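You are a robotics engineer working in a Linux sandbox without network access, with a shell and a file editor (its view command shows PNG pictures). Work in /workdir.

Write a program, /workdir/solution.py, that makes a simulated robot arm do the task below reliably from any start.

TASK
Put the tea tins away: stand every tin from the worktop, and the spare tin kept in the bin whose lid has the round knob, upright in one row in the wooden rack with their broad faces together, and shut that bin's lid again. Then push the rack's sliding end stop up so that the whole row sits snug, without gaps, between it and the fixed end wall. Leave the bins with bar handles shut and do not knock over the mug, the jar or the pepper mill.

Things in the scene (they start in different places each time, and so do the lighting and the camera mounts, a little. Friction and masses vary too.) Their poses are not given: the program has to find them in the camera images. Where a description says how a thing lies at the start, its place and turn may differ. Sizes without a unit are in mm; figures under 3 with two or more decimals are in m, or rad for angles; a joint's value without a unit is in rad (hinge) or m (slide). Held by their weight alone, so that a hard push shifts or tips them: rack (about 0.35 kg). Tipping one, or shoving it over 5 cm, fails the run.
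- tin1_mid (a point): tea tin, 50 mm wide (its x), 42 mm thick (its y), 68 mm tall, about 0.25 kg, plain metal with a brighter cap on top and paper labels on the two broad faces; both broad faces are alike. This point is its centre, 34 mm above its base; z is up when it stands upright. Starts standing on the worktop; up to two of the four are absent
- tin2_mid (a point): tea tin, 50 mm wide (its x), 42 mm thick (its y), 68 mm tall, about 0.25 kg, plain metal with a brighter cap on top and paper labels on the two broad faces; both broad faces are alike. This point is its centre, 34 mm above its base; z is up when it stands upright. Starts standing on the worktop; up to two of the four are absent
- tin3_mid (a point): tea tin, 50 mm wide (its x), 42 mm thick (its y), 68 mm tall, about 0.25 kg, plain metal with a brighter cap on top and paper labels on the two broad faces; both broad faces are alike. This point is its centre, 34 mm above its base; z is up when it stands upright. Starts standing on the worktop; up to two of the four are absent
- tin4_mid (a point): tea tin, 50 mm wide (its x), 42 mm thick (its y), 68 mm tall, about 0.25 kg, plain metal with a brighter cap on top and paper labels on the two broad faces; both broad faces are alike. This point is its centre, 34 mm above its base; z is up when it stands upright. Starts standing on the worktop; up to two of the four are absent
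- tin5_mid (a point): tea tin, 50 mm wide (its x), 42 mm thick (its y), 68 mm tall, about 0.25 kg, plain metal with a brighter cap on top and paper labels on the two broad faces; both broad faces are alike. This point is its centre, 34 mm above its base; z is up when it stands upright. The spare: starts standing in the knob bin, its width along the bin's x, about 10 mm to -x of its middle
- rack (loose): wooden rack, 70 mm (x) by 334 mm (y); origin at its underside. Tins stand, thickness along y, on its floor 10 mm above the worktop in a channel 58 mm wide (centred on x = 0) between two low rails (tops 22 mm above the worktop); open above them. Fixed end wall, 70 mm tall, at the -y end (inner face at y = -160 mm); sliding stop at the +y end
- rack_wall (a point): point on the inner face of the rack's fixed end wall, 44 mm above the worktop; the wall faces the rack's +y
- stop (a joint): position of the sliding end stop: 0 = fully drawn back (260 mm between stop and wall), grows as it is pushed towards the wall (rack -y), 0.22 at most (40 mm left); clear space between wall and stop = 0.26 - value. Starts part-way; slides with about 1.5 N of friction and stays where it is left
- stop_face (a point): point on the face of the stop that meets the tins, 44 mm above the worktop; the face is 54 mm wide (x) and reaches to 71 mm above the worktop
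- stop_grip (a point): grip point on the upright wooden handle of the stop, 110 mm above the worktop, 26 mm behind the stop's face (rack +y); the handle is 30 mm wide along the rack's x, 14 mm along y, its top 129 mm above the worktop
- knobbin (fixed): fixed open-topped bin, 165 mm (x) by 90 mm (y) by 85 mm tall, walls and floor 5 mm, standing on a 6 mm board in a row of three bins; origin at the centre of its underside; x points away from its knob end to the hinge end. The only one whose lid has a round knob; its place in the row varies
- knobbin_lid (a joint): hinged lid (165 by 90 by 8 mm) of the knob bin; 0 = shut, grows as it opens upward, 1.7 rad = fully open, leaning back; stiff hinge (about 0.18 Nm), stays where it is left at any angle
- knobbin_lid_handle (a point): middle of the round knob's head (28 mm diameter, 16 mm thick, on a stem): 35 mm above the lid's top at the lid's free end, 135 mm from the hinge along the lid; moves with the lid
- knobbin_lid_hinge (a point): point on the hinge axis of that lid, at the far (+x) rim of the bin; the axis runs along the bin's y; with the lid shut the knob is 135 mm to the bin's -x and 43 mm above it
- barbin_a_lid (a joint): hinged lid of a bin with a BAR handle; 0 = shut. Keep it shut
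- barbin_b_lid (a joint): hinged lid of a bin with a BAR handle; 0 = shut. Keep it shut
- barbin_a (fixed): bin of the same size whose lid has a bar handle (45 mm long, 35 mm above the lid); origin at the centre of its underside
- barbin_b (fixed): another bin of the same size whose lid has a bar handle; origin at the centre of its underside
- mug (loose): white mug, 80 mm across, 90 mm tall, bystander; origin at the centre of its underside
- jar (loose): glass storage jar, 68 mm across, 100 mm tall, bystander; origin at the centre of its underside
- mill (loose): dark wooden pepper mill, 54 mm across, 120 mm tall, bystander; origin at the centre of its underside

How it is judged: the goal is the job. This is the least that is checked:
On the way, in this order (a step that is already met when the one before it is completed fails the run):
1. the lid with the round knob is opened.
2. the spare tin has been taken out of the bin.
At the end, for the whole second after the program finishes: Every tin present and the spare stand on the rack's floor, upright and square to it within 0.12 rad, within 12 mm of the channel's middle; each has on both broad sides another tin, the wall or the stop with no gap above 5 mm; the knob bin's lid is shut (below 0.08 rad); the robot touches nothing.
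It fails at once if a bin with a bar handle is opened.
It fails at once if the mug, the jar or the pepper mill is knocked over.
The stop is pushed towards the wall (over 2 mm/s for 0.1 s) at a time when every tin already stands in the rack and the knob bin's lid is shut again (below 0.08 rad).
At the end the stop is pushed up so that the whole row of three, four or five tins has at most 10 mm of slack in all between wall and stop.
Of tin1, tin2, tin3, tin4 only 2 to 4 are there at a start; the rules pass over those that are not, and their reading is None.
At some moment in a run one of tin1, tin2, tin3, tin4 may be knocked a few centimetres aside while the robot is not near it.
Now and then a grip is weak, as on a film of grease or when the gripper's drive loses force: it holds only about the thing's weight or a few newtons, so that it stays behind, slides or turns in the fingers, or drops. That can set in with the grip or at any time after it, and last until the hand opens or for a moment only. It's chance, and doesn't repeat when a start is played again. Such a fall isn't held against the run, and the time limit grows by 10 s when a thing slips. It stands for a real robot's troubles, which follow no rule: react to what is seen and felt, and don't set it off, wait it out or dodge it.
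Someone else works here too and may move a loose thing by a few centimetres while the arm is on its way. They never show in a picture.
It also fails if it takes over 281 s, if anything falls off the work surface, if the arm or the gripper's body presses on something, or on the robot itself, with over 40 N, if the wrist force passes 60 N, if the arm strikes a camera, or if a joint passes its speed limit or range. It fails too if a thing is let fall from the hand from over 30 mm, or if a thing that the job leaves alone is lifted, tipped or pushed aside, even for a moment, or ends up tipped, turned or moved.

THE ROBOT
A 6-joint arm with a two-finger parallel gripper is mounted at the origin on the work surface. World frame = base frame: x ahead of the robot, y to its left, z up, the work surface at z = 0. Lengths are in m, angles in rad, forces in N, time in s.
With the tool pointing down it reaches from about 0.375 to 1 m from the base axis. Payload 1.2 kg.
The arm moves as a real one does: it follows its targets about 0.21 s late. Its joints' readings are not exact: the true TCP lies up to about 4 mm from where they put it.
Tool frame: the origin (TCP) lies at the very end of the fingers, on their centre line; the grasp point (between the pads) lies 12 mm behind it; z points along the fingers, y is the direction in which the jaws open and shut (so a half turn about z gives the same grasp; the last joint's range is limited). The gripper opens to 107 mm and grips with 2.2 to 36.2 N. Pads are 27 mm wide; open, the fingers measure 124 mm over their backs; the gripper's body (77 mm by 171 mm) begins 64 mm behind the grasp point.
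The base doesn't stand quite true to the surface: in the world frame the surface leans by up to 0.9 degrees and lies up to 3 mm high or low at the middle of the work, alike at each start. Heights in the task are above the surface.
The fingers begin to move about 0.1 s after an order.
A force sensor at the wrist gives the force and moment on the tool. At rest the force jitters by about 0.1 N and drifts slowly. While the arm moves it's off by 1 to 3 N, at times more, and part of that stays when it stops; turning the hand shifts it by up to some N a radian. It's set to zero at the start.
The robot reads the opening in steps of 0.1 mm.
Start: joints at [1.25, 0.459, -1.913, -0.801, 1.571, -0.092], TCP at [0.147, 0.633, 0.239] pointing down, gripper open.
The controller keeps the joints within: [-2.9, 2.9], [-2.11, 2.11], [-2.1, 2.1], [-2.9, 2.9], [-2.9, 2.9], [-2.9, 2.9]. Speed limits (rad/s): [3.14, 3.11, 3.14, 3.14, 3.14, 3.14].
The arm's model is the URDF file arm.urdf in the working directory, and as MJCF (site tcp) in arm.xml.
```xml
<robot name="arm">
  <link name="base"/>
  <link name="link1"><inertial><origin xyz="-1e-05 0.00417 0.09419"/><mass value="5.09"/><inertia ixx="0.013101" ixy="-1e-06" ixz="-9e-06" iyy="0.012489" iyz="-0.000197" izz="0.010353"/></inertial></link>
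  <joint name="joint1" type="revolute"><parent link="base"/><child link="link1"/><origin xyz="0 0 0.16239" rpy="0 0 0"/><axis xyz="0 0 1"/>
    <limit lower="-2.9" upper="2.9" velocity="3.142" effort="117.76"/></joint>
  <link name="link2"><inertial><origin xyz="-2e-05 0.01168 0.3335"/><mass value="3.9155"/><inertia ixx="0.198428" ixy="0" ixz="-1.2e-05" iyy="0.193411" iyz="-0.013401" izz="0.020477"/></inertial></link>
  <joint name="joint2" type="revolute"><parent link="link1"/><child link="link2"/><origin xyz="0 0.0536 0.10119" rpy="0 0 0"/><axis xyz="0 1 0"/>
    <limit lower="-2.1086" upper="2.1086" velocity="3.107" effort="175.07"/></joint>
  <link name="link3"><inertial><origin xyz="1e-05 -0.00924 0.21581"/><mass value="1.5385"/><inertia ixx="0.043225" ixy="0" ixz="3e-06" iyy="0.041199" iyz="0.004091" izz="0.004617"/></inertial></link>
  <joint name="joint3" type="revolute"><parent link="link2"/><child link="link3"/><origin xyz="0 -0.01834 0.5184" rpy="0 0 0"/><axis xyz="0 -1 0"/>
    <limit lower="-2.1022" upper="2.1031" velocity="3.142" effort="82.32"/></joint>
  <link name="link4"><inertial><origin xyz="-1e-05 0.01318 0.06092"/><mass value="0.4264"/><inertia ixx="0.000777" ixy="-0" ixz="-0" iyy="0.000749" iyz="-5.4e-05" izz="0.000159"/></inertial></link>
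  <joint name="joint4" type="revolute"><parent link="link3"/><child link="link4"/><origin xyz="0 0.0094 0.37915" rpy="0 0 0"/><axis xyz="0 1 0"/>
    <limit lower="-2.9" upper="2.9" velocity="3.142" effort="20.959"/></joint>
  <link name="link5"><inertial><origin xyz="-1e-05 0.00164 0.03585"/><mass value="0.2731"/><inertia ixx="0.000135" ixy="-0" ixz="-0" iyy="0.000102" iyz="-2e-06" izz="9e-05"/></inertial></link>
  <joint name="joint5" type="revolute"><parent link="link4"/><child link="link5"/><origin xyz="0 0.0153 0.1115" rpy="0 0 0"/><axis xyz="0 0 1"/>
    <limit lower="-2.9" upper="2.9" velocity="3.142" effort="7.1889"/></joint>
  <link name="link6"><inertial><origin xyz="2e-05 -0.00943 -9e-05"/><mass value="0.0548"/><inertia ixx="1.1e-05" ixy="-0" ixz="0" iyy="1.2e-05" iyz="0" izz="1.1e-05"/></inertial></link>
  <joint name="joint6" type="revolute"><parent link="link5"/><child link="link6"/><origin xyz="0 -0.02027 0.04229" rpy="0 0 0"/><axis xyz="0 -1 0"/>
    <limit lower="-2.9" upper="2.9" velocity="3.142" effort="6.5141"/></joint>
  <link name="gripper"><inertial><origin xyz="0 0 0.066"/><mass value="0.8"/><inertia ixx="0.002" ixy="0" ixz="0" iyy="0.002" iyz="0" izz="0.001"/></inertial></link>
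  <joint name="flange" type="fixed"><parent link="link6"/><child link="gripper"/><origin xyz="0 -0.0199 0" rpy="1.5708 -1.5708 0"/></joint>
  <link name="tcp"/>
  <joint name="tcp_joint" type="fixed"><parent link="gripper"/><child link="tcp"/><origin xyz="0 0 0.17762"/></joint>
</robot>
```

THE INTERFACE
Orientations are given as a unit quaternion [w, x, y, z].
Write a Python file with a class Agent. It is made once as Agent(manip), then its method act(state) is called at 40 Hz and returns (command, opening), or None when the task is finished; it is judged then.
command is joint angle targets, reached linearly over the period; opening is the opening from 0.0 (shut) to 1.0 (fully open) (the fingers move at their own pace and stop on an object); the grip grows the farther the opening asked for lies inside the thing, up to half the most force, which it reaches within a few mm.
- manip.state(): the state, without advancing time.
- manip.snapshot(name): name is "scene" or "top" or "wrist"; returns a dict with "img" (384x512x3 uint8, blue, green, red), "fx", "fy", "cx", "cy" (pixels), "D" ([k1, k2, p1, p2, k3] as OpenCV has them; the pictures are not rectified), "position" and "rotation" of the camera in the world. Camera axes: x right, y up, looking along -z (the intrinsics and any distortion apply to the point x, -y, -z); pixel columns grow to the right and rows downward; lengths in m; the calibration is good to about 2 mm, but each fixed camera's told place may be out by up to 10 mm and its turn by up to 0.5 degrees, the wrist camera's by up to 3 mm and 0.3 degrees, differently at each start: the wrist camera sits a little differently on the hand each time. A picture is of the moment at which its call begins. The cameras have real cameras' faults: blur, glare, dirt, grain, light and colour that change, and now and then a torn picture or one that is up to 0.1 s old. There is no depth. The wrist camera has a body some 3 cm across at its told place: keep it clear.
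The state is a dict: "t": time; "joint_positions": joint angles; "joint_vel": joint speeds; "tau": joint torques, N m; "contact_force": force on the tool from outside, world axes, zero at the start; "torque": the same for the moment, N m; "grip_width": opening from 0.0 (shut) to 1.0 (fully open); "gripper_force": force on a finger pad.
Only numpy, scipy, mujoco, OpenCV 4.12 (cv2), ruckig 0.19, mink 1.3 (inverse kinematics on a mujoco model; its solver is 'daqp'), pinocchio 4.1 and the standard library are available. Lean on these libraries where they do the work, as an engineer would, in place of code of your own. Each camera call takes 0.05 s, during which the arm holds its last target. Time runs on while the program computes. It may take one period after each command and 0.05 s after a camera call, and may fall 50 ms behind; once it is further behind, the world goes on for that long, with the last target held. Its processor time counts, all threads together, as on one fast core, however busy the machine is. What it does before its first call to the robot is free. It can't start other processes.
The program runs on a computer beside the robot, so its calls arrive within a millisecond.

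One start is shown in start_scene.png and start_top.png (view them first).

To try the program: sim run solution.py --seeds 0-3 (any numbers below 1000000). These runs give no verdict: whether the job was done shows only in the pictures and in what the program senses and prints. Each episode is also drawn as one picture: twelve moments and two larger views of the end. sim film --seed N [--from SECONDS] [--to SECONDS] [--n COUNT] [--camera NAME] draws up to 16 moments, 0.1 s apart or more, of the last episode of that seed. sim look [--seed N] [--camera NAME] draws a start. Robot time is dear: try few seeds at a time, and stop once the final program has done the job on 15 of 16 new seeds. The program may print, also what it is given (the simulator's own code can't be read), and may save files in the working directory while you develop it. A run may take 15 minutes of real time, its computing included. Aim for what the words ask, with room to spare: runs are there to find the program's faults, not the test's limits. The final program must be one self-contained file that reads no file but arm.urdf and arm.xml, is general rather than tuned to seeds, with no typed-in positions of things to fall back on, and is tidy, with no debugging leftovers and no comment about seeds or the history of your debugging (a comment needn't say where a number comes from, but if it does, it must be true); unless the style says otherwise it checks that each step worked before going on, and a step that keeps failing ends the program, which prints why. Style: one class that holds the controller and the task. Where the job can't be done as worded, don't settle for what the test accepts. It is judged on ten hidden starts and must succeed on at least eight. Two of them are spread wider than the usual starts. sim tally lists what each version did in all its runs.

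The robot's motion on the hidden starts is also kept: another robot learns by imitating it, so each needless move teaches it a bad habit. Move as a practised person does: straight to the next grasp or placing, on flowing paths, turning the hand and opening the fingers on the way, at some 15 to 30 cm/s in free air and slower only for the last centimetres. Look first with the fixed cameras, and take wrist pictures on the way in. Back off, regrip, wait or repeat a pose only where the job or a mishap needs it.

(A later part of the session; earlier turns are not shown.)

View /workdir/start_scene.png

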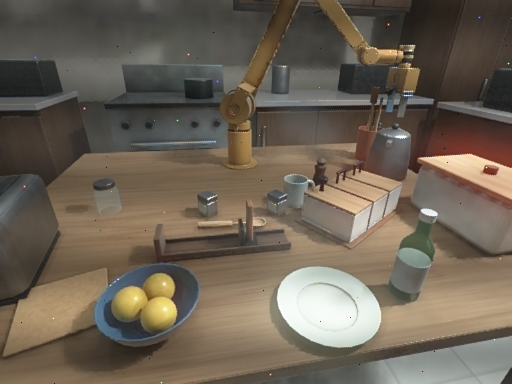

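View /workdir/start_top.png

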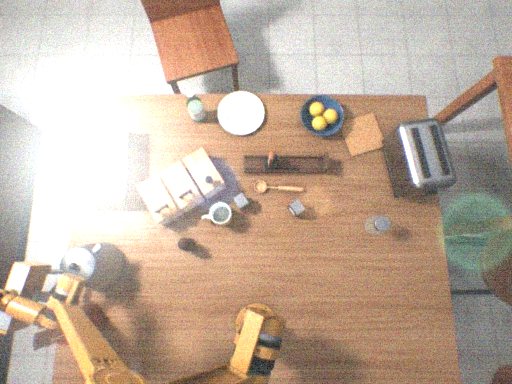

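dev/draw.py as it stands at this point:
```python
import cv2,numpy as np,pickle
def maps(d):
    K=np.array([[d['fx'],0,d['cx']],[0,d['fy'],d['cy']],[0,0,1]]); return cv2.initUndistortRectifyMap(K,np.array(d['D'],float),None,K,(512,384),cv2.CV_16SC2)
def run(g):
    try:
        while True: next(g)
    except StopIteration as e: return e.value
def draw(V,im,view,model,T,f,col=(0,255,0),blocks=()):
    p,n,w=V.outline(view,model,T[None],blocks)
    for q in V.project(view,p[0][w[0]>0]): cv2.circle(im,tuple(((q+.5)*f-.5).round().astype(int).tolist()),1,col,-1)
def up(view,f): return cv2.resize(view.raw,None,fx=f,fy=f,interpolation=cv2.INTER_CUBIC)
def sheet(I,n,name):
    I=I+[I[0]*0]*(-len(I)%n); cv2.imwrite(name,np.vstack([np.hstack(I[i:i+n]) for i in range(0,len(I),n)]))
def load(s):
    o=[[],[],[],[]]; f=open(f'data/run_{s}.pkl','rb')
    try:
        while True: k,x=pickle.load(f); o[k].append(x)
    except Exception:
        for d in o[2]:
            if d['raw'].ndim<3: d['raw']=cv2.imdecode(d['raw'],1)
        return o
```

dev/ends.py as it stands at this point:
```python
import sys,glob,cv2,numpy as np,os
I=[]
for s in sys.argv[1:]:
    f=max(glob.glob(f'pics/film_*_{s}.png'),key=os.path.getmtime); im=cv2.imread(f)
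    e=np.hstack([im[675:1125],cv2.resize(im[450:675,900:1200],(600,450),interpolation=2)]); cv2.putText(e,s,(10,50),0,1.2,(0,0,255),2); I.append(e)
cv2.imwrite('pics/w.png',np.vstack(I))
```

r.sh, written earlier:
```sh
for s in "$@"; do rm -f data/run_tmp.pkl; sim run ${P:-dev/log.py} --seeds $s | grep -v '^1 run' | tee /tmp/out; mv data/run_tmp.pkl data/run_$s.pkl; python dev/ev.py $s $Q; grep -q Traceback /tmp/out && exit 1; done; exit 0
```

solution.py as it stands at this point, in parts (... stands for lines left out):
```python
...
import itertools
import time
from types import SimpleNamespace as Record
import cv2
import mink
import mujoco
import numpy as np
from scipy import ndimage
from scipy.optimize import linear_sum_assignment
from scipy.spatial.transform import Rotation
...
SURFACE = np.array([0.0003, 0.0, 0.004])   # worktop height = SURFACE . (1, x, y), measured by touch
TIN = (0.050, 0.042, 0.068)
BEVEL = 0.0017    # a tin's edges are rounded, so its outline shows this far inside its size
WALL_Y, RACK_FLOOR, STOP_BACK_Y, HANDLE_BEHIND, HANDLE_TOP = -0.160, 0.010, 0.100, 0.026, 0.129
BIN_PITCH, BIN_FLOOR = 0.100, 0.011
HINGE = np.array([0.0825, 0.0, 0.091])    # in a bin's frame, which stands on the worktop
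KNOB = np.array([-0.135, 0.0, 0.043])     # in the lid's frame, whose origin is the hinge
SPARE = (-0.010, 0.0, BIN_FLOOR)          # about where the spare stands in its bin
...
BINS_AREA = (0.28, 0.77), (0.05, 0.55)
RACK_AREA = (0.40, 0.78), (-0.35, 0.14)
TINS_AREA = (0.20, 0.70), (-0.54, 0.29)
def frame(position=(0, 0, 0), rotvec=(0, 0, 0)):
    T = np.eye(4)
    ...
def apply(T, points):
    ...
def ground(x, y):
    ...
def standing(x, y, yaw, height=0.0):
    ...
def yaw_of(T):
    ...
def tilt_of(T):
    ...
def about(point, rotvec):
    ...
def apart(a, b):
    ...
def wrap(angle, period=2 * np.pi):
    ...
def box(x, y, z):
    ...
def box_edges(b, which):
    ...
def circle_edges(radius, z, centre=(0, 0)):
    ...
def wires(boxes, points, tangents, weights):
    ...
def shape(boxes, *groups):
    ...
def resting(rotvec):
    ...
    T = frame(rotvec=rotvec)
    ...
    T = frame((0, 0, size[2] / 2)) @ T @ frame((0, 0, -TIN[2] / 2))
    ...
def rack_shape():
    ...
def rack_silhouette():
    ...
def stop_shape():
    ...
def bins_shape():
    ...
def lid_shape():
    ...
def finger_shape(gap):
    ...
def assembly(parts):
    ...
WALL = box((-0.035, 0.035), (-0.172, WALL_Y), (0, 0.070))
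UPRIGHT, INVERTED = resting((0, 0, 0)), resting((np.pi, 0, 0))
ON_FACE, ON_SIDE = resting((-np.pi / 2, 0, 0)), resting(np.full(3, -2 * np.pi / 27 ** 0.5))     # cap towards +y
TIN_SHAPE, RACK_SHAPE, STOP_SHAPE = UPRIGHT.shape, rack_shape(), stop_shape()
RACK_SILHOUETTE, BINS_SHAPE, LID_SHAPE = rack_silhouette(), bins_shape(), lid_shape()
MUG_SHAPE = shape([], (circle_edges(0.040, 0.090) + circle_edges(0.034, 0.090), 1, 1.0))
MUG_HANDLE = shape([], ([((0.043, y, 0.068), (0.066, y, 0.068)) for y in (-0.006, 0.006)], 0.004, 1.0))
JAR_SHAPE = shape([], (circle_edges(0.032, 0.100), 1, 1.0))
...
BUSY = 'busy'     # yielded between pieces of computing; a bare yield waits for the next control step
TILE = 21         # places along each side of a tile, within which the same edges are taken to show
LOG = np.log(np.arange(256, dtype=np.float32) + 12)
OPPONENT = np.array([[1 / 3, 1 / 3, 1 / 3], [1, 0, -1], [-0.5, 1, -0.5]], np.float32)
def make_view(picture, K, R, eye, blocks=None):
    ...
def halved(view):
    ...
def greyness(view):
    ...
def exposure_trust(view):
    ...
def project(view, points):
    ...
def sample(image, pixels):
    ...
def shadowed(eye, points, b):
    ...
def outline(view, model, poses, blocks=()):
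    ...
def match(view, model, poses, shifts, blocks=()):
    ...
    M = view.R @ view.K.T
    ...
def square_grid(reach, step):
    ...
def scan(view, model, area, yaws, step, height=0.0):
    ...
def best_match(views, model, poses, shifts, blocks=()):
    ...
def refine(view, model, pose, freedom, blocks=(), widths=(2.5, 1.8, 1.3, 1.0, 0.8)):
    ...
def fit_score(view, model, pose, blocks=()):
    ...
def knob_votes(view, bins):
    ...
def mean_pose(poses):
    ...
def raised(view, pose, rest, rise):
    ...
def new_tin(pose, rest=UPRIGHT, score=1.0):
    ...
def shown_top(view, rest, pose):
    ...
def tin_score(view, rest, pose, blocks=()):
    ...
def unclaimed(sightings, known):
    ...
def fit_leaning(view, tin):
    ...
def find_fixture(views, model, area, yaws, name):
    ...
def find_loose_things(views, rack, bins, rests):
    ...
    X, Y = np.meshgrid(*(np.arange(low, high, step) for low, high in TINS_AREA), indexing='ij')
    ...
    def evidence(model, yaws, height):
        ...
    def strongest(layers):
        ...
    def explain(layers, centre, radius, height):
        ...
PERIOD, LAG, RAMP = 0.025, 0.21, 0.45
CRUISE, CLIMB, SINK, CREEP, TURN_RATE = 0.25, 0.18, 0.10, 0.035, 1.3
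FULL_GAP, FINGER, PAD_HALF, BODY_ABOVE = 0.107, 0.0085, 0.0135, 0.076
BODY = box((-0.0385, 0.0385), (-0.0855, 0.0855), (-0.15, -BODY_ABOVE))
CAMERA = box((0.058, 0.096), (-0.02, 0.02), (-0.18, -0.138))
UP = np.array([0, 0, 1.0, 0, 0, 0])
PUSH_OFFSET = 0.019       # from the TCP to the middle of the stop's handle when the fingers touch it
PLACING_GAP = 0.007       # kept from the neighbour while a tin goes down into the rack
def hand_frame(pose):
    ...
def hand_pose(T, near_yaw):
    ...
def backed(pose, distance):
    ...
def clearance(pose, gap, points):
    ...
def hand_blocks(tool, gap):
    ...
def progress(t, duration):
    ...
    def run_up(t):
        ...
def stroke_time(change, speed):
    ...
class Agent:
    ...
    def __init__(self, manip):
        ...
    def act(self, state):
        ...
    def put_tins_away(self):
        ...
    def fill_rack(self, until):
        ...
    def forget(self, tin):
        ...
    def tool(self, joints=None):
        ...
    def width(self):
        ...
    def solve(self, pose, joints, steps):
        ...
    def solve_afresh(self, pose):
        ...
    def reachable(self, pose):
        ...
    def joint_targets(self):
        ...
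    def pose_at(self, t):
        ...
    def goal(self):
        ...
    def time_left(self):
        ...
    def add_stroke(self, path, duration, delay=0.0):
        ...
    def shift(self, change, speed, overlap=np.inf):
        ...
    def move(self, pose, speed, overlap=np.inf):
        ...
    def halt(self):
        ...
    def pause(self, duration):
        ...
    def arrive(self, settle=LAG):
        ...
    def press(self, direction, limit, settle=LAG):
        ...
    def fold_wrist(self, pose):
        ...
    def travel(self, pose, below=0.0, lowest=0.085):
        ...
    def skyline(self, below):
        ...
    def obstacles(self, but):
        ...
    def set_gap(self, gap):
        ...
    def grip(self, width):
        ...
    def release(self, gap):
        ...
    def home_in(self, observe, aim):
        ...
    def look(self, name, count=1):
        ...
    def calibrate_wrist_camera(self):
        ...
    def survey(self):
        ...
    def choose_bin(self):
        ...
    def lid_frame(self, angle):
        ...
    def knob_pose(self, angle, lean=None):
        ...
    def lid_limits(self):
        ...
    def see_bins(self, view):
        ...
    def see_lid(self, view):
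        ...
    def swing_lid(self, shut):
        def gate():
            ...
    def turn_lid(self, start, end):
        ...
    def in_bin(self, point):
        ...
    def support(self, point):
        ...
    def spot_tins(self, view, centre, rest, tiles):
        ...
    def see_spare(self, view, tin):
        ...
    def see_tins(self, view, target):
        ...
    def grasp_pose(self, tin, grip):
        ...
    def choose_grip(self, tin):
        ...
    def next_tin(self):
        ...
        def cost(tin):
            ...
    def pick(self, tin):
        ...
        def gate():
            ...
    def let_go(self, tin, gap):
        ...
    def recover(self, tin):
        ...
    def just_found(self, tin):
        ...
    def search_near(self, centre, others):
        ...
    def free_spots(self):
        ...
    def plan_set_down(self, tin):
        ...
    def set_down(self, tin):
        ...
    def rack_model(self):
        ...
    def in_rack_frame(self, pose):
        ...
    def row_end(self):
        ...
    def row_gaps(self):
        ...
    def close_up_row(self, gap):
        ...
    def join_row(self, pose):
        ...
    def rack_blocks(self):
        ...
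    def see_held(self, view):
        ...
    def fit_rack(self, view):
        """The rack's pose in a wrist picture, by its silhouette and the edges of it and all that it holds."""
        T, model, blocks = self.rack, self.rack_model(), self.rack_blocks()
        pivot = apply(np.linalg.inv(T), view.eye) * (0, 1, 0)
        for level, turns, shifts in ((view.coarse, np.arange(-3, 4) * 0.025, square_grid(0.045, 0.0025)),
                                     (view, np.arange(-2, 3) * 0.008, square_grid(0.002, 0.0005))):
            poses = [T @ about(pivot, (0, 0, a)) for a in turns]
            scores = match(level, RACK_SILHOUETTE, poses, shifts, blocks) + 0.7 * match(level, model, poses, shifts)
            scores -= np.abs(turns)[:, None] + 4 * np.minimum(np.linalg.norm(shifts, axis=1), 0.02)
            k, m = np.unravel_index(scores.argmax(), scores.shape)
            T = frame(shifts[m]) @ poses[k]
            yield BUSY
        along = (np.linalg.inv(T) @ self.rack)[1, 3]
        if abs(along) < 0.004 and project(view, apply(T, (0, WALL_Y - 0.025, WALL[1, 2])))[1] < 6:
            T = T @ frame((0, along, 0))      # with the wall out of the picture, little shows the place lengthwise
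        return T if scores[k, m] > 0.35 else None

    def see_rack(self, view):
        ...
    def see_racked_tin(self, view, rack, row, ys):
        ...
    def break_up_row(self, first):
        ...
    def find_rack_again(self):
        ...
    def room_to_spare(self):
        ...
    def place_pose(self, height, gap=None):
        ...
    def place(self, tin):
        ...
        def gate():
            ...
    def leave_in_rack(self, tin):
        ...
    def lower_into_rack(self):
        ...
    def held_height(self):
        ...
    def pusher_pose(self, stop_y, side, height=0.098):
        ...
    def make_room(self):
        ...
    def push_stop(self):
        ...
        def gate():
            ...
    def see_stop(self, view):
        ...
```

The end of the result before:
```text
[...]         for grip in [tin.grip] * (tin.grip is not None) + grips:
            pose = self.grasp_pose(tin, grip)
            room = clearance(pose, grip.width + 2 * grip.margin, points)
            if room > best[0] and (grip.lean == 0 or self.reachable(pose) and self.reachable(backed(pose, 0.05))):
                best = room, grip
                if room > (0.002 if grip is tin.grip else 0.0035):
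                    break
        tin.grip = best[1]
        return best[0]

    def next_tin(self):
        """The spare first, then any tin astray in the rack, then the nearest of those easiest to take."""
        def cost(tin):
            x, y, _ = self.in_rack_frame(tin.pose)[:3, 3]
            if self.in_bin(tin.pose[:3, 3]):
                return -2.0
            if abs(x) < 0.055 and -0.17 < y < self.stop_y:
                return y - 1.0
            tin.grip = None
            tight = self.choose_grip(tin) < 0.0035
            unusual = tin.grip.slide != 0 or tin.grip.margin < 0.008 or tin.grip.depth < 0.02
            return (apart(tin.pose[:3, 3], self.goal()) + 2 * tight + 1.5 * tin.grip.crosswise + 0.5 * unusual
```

```bash
cd /workdir && ls data | head -5; ls data | wc -l; OPENBLAS_NUM_THREADS=1 python dev/off.py 0 48 | tail -5
```

```text
arm.pkl
cap_0.pkl
cap_1.pkl
cap_10.pkl
cap_11.pkl
80
0 [0.96, 0.89]; 1 [1.02, 1.0, 0.98, 0.97]; 2 [0.93, 0.88]; 3 [0.93, 0.92, 0.9, 0.89]; 4 [0.99, 0.96, 0.95]; 5 [0.89, 0.89, 0.88, 0.86]; 6 [1.04, 1.02, 1.01, 0.93]; 7 [1.0, 0.95, 0.89]; 8 [0.98, 0.97, 0.96]; 9 [0.93, 0.83, 0.83]; 10 [0.97, 0.96, 0.95, 0.94]; 11 [0.98, 0.97, 0.88, 0.84]; 12 [0.99, 0.98, 0.93, 0.9]; 13 [0.96, 0.92]; 14 [0.92, 0.91, 0.91, 0.89]; 15 [1.02, 0.99, 0.94]; 16 [0.98, 0.97, 0.97, 0.95]; 17 [0.97, 0.97]; 18 [1.01, 0.98, 0.92]; 19 [0.99, 0.95, 0.89, 0.82]; 20 [0.98, 0.9]; 21 [1.01, 0.93]; 22 [1.01, 0.99, 0.82]; 23 [0.96, 0.8]; 24 [0.98, 0.96, 0.9, 0.87]; 25 [1.02, 0.96, 0.96, 0.93]; 26 [1.05, 1.04, 1.02, 0.99]; 27 [1.03, 0.99]; 28 [0.99, 0.99, 0.96, 0.93]; 29 [0.99, 0.98, 0.96, 0.96]; 30 [0.96, 0.95, 0.85]; 31 [0.99, 0.97, 0.84]; 32 [1.01, 0.99, 0.98]; 33 [1.05, 1.03, 0.97]; 34 [0.91, 0.89, 0.86, 0.82]; 35 [1.05, 1.0]; 36 [0.95, 0.95, 0.93]; 37 [0.91, 0.76]; 38 [1.01, 0.98, 0.91]; 39 [1.01, 1.0, 0.93, 0.93]; 40 [0.99, 0.96]; 41 [0.97, 0.88]; 42 [0.91, 0.91, 0.9, 0.9]; 43 [1.04, 1.02]; 44 [0.96, 0.94]; 45 [0.96, 0.9, 0.74]; 46 [0.99, 0.97, 0.97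, 0.77]; 47 [0.96, 0.93, 0.89]; 
 [ 0.504 -0.225 -0.121  0.592  0.431  0.167 -0.055  0.573  1.67   0.2    0.33   0.014  0.372 -0.512] 
 [ 0.685 -0.006  0.125  0.714  0.596  0.394  0.994  0.734  1.67   0.36   0.502  0.262  0.584 -0.324] 
 [ 0.284 -0.432] [0.552 0.116] [0.416 0.606]
```

```bash
cd /workdir && python - <<'E'
exec(open('dev/ed.py').read())
rep("""            scores = match(level, RACK_SILHOUETTE, poses, shifts, blocks) + 0.7 * match(level, model, poses, shifts)
""","""            scores = match(level, RACK_SILHOUETTE, poses, shifts, blocks)
            yield BUSY
            scores += 0.7 * match(level, model, poses, shifts)
""")
save()
E
ls data | grep -v cap_ | tr '\n' ' '; cat dev/draw.py | grep -A8 "def load"
cat > dev/cmp.py <<'E'
import sys; sys.path.insert(0,'.');sys.path.insert(0,'dev')
import solution as A, sol_d635 as B
from solution import *; from draw import *
n=0
for sd in sys.argv[1:]:
  try: L,N,Vs,E=load(sd)
  except Exception as e: print(sd,'skip',e); continue
  D=[]
  for t,nm,i,m,T,b in N:
    if nm!='see_rack': continue
    d=Vs[i]; out=[]
    for M in (A,B):
      a=M.Agent(None); a.time_left=lambda:1.
      a.rack,a.row,a.stop_y=d['rack'],d['row'],d['stop_y']; a.held=a.as_gripped=d['held']
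      v=make_view(d['raw'],d['K'],d['R'],d['eye'],list(d['blocks'][:5])); v.coarse=halved(v); v.tool=d['tool']
      r=run(a.see_rack(v)); out.append((r,apply(a.rack,(0,-.1,0))))
    e=apart(out[0][1],out[1][1])*1e3; n+=1
    if out[0][0]!=out[1][0] or e>2.5: D.append((round(t,1),out[0][0],out[1][0],round(float(e),1)))
  print(sd,D)
print(n)
E
```

```text
arm.pkl pts run_0.pkl run_1.pkl run_11.pkl run_111.pkl run_18.pkl run_2.pkl run_25.pkl run_26.pkl run_29.pkl run_3.pkl run_31.pkl run_37.pkl run_38.pkl run_39.pkl run_4.pkl run_41.pkl run_43.pkl run_45.pkl run_6.pkl run_8.pkl run_900.pkl run_901.pkl run_902.pkl run_903.pkl run_906.pkl run_911.pkl run_913.pkl sv_0.pkl sv_11.pkl sv_3.pkl def load(s):
    o=[[],[],[],[]]; f=open(f'data/run_{s}.pkl','rb')
    try:
        while True: k,x=pickle.load(f); o[k].append(x)
    except Exception:
        for d in o[2]:
            if d['raw'].ndim<3: d['raw']=cv2.imdecode(d['raw'],1)
        return o
```

```bash
cd /workdir && OPENBLAS_NUM_THREADS=1 python dev/cmp.py 0 1 11 111 18 2 25 26 29 3 31 37 38 39 4 41 43 45 6 8 900 901 902 903 906 911 913 2>&1 | tail -40
```

```text
0 []
1 []
11 []
111 []
18 []
2 []
25 []
26 []
29 [(80.8, True, True, 7.5)]
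3 [(95.7, True, False, 0.5)]
31 []
37 []
38 []
39 []
4 []
41 []
43 []
45 []
6 []
8 []
Traceback (most recent call last):
  File "/workdir/dev/cmp.py", line 14, in <module>
    a.rack,a.row,a.stop_y=d['rack'],d['row'],d['stop_y']; a.held=a.as_gripped=d['held']
                          ~^^^^^^^^
KeyError: 'rack'
```

```bash
cd /workdir && awk 'length>120' solution.py; sed -n '/def fit_rack/,/def see_rack/p' solution.py; md5sum solution.py; sim run solution.py --seeds 300-303 | grep -v drawn; python dev/ends.py 300 301 302 303
```

```text
    def fit_rack(self, view):
        """The rack's pose in a wrist picture, by its silhouette and the edges of it and all that it holds."""
        T, model, blocks = self.rack, self.rack_model(), self.rack_blocks()
        pivot = apply(np.linalg.inv(T), view.eye) * (0, 1, 0)
        for level, turns, shifts in ((view.coarse, np.arange(-3, 4) * 0.025, square_grid(0.045, 0.0025)),
                                     (view, np.arange(-2, 3) * 0.008, square_grid(0.002, 0.0005))):
            poses = [T @ about(pivot, (0, 0, a)) for a in turns]
            scores = match(level, RACK_SILHOUETTE, poses, shifts, blocks)
            yield BUSY
            scores += 0.7 * match(level, model, poses, shifts)
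            scores -= np.abs(turns)[:, None] + 4 * np.minimum(np.linalg.norm(shifts, axis=1), 0.02)
            k, m = np.unravel_index(scores.argmax(), scores.shape)
            T = frame(shifts[m]) @ poses[k]
            yield BUSY
        along = (np.linalg.inv(T) @ self.rack)[1, 3]
        if abs(along) < 0.004 and project(view, apply(T, (0, WALL_Y - 0.025, WALL[1, 2])))[1] < 6:
            T = T @ frame((0, along, 0))      # with the wall out of the picture, little shows the place lengthwise
        return T if scores[k, m] > 0.35 else None

    def see_rack(self, view):
f8d521e8b9fe62b62291b258a9f772cd  solution.py
seed 300: ran (47.66 s, 0.26 s of it while the program computed)
  peaks (forces smoothed over 0.04 s; joint_speed as a share of its limit): {'wrist_N': 12.29, 'joint_speed': 0.43}; upsets: ['rack was moved 15 mm at 16.2 s']
  printed:
    Done: 3 tins stand snug in the rack and the lid is shut.
seed 301: ran (68.98 s, 0.21 s of it while the program computed)
  peaks (forces smoothed over 0.04 s; joint_speed as a share of its limit): {'wrist_N': 11.22, 'joint_speed': 0.41}
  printed:
    A tin slipped from the fingers at 13.7 s.
    Done: 5 tins stand snug in the rack and the lid is shut.
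seed 302: ran (61.89 s, 0.27 s of it while the program computed)
  peaks (forces smoothed over 0.04 s; joint_speed as a share of its limit): {'wrist_N': 25.5, 'joint_speed': 0.48}; upsets: ['tin1 was moved 35 mm at 15.9 s']
  printed:
    Done: 4 tins stand snug in the rack and the lid is shut.
seed 303: ran (48.25 s, 0.3 s of it while the program computed)
  peaks (forces smoothed over 0.04 s; joint_speed as a share of its limit): {'wrist_N': 9.7, 'joint_speed': 0.45}
  printed:
    Done: 3 tins stand snug in the rack and the lid is shut.
4 run
```

View /workdir/pics/w.png

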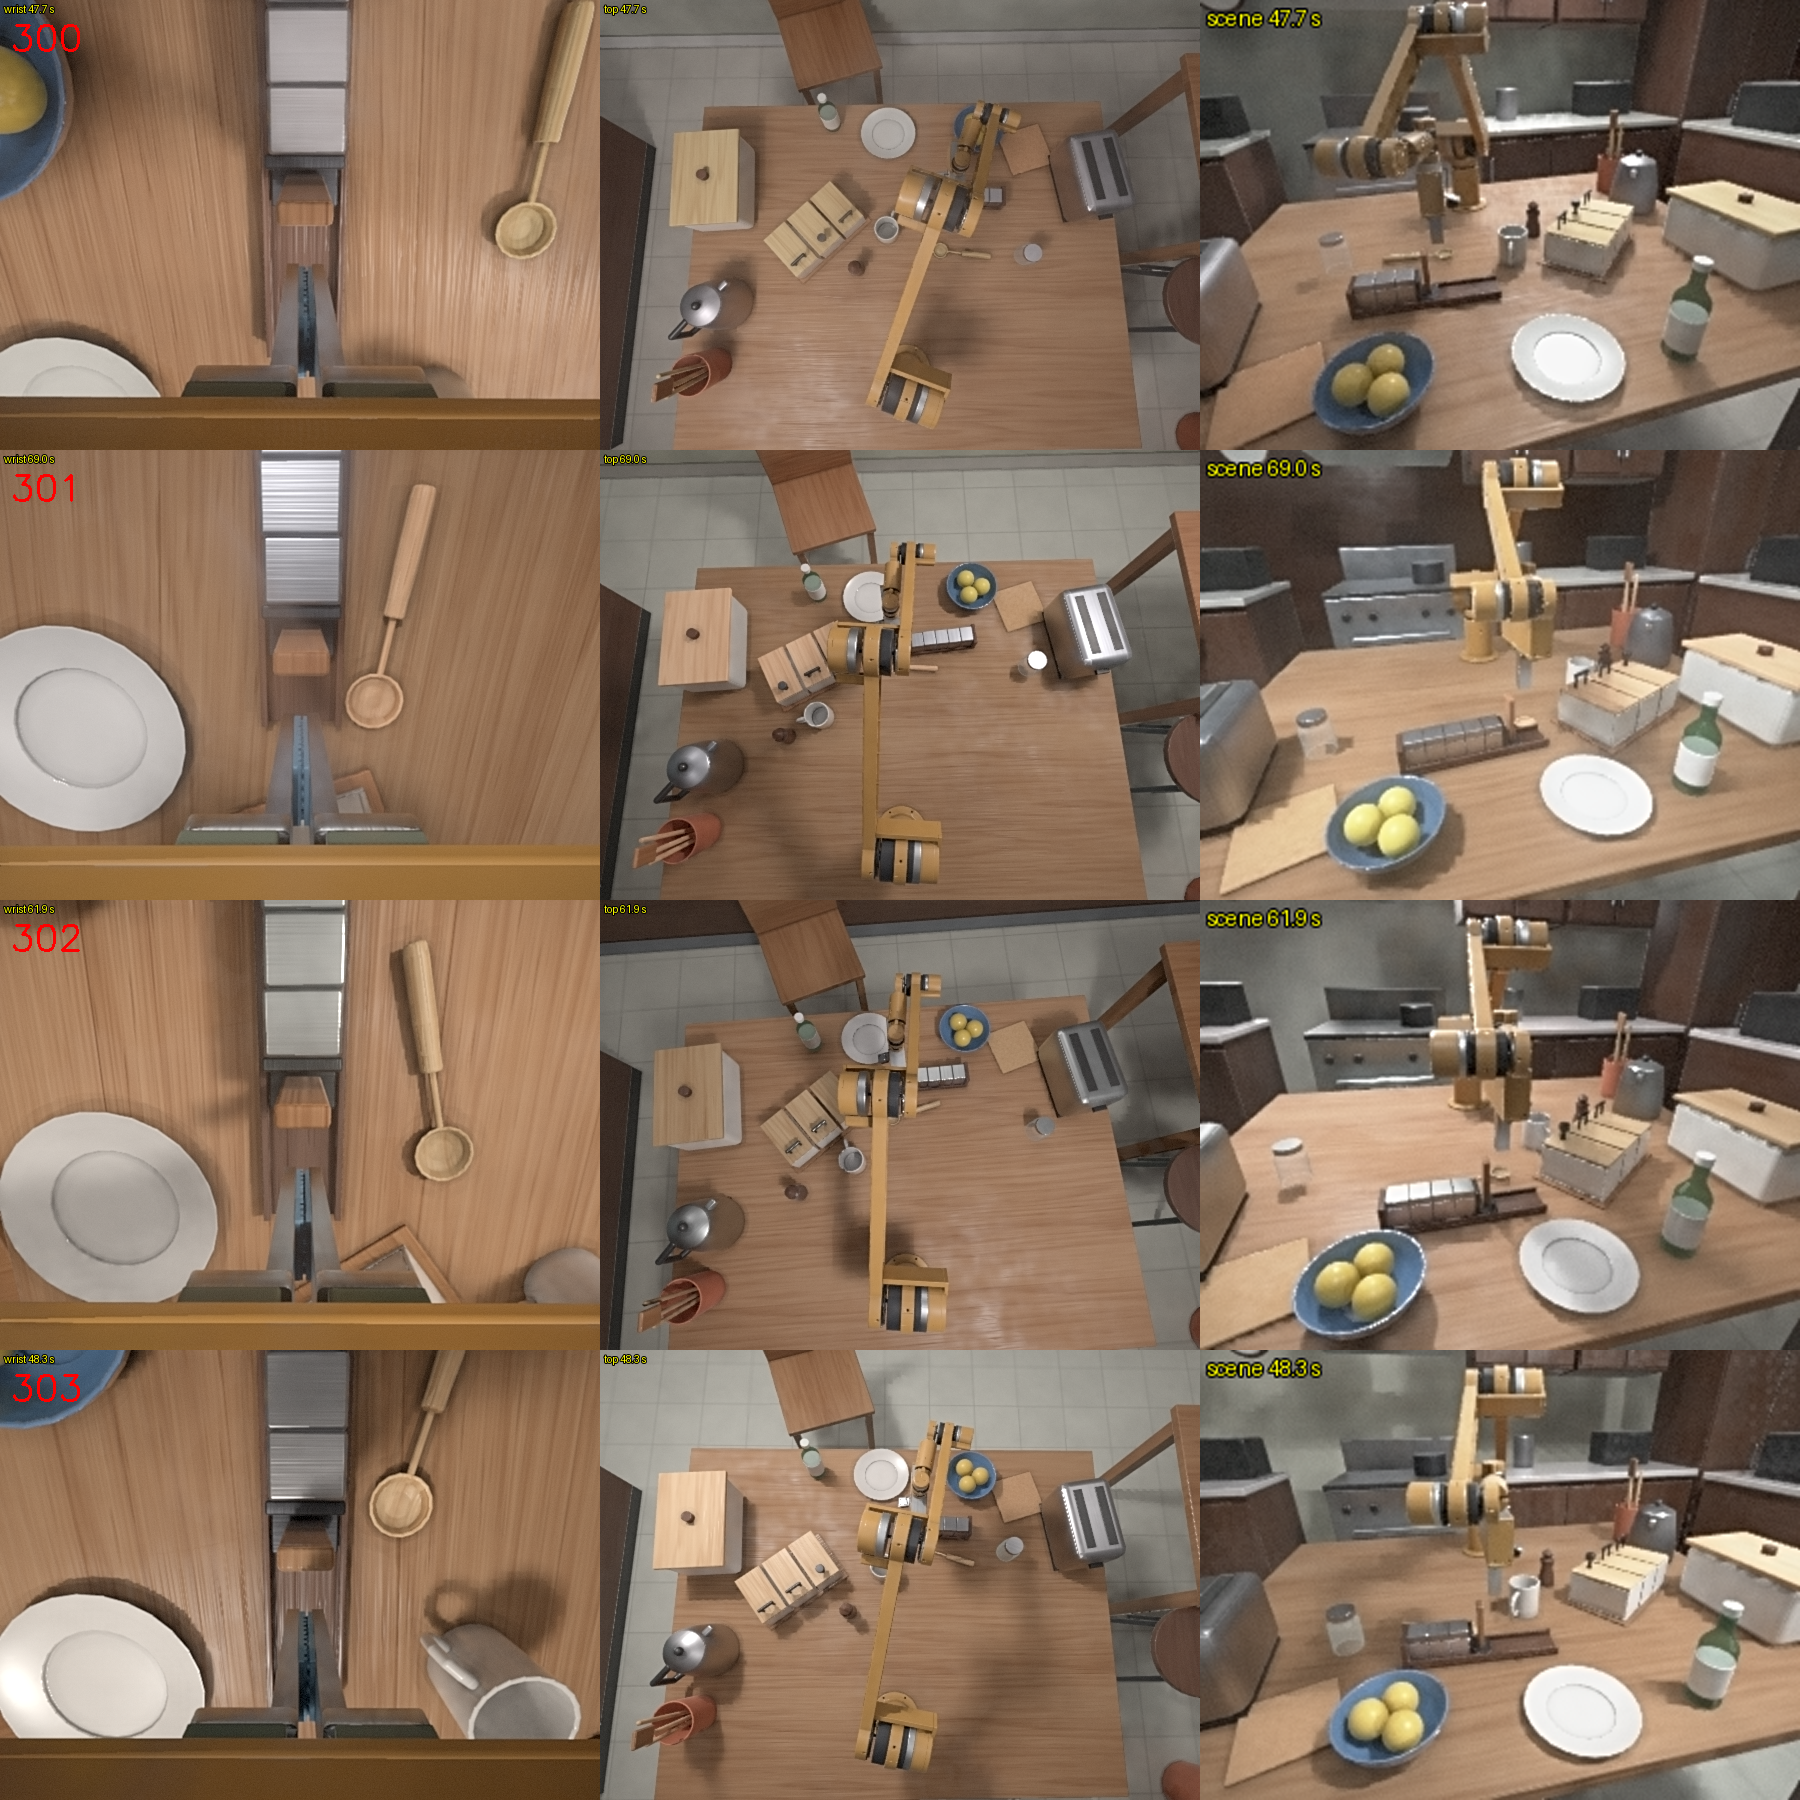

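```bash
cd /workdir && sim film --seed 302 --from 4 --to 61 --n 16 --camera scene; cat dev/r.sh; cat dev/ev.py | head -30
```

```text
picture: /workdir/pics/part_4_302.png
for s in "$@"; do rm -f data/run_tmp.pkl; sim run ${P:-dev/log.py} --seeds $s | grep -v '^1 run' | tee /tmp/out; mv data/run_tmp.pkl data/run_$s.pkl; python dev/ev.py $s $Q; grep -q Traceback /tmp/out && exit 1; done; exit 0
import sys; sys.path.insert(0,'dev')
from draw import *
L,N,V,E=load(sys.argv[1])
for e in E:
    if len(sys.argv)<3 or any(k in e for k in ('s False','recover','search','set_down','slack','end')): print('   ',e.replace('array','').replace('np.float64',''))
print('    cpu',sorted(round(l[2],3) for l in L)[-4:])
```

View /workdir/pics/part_4_302.png

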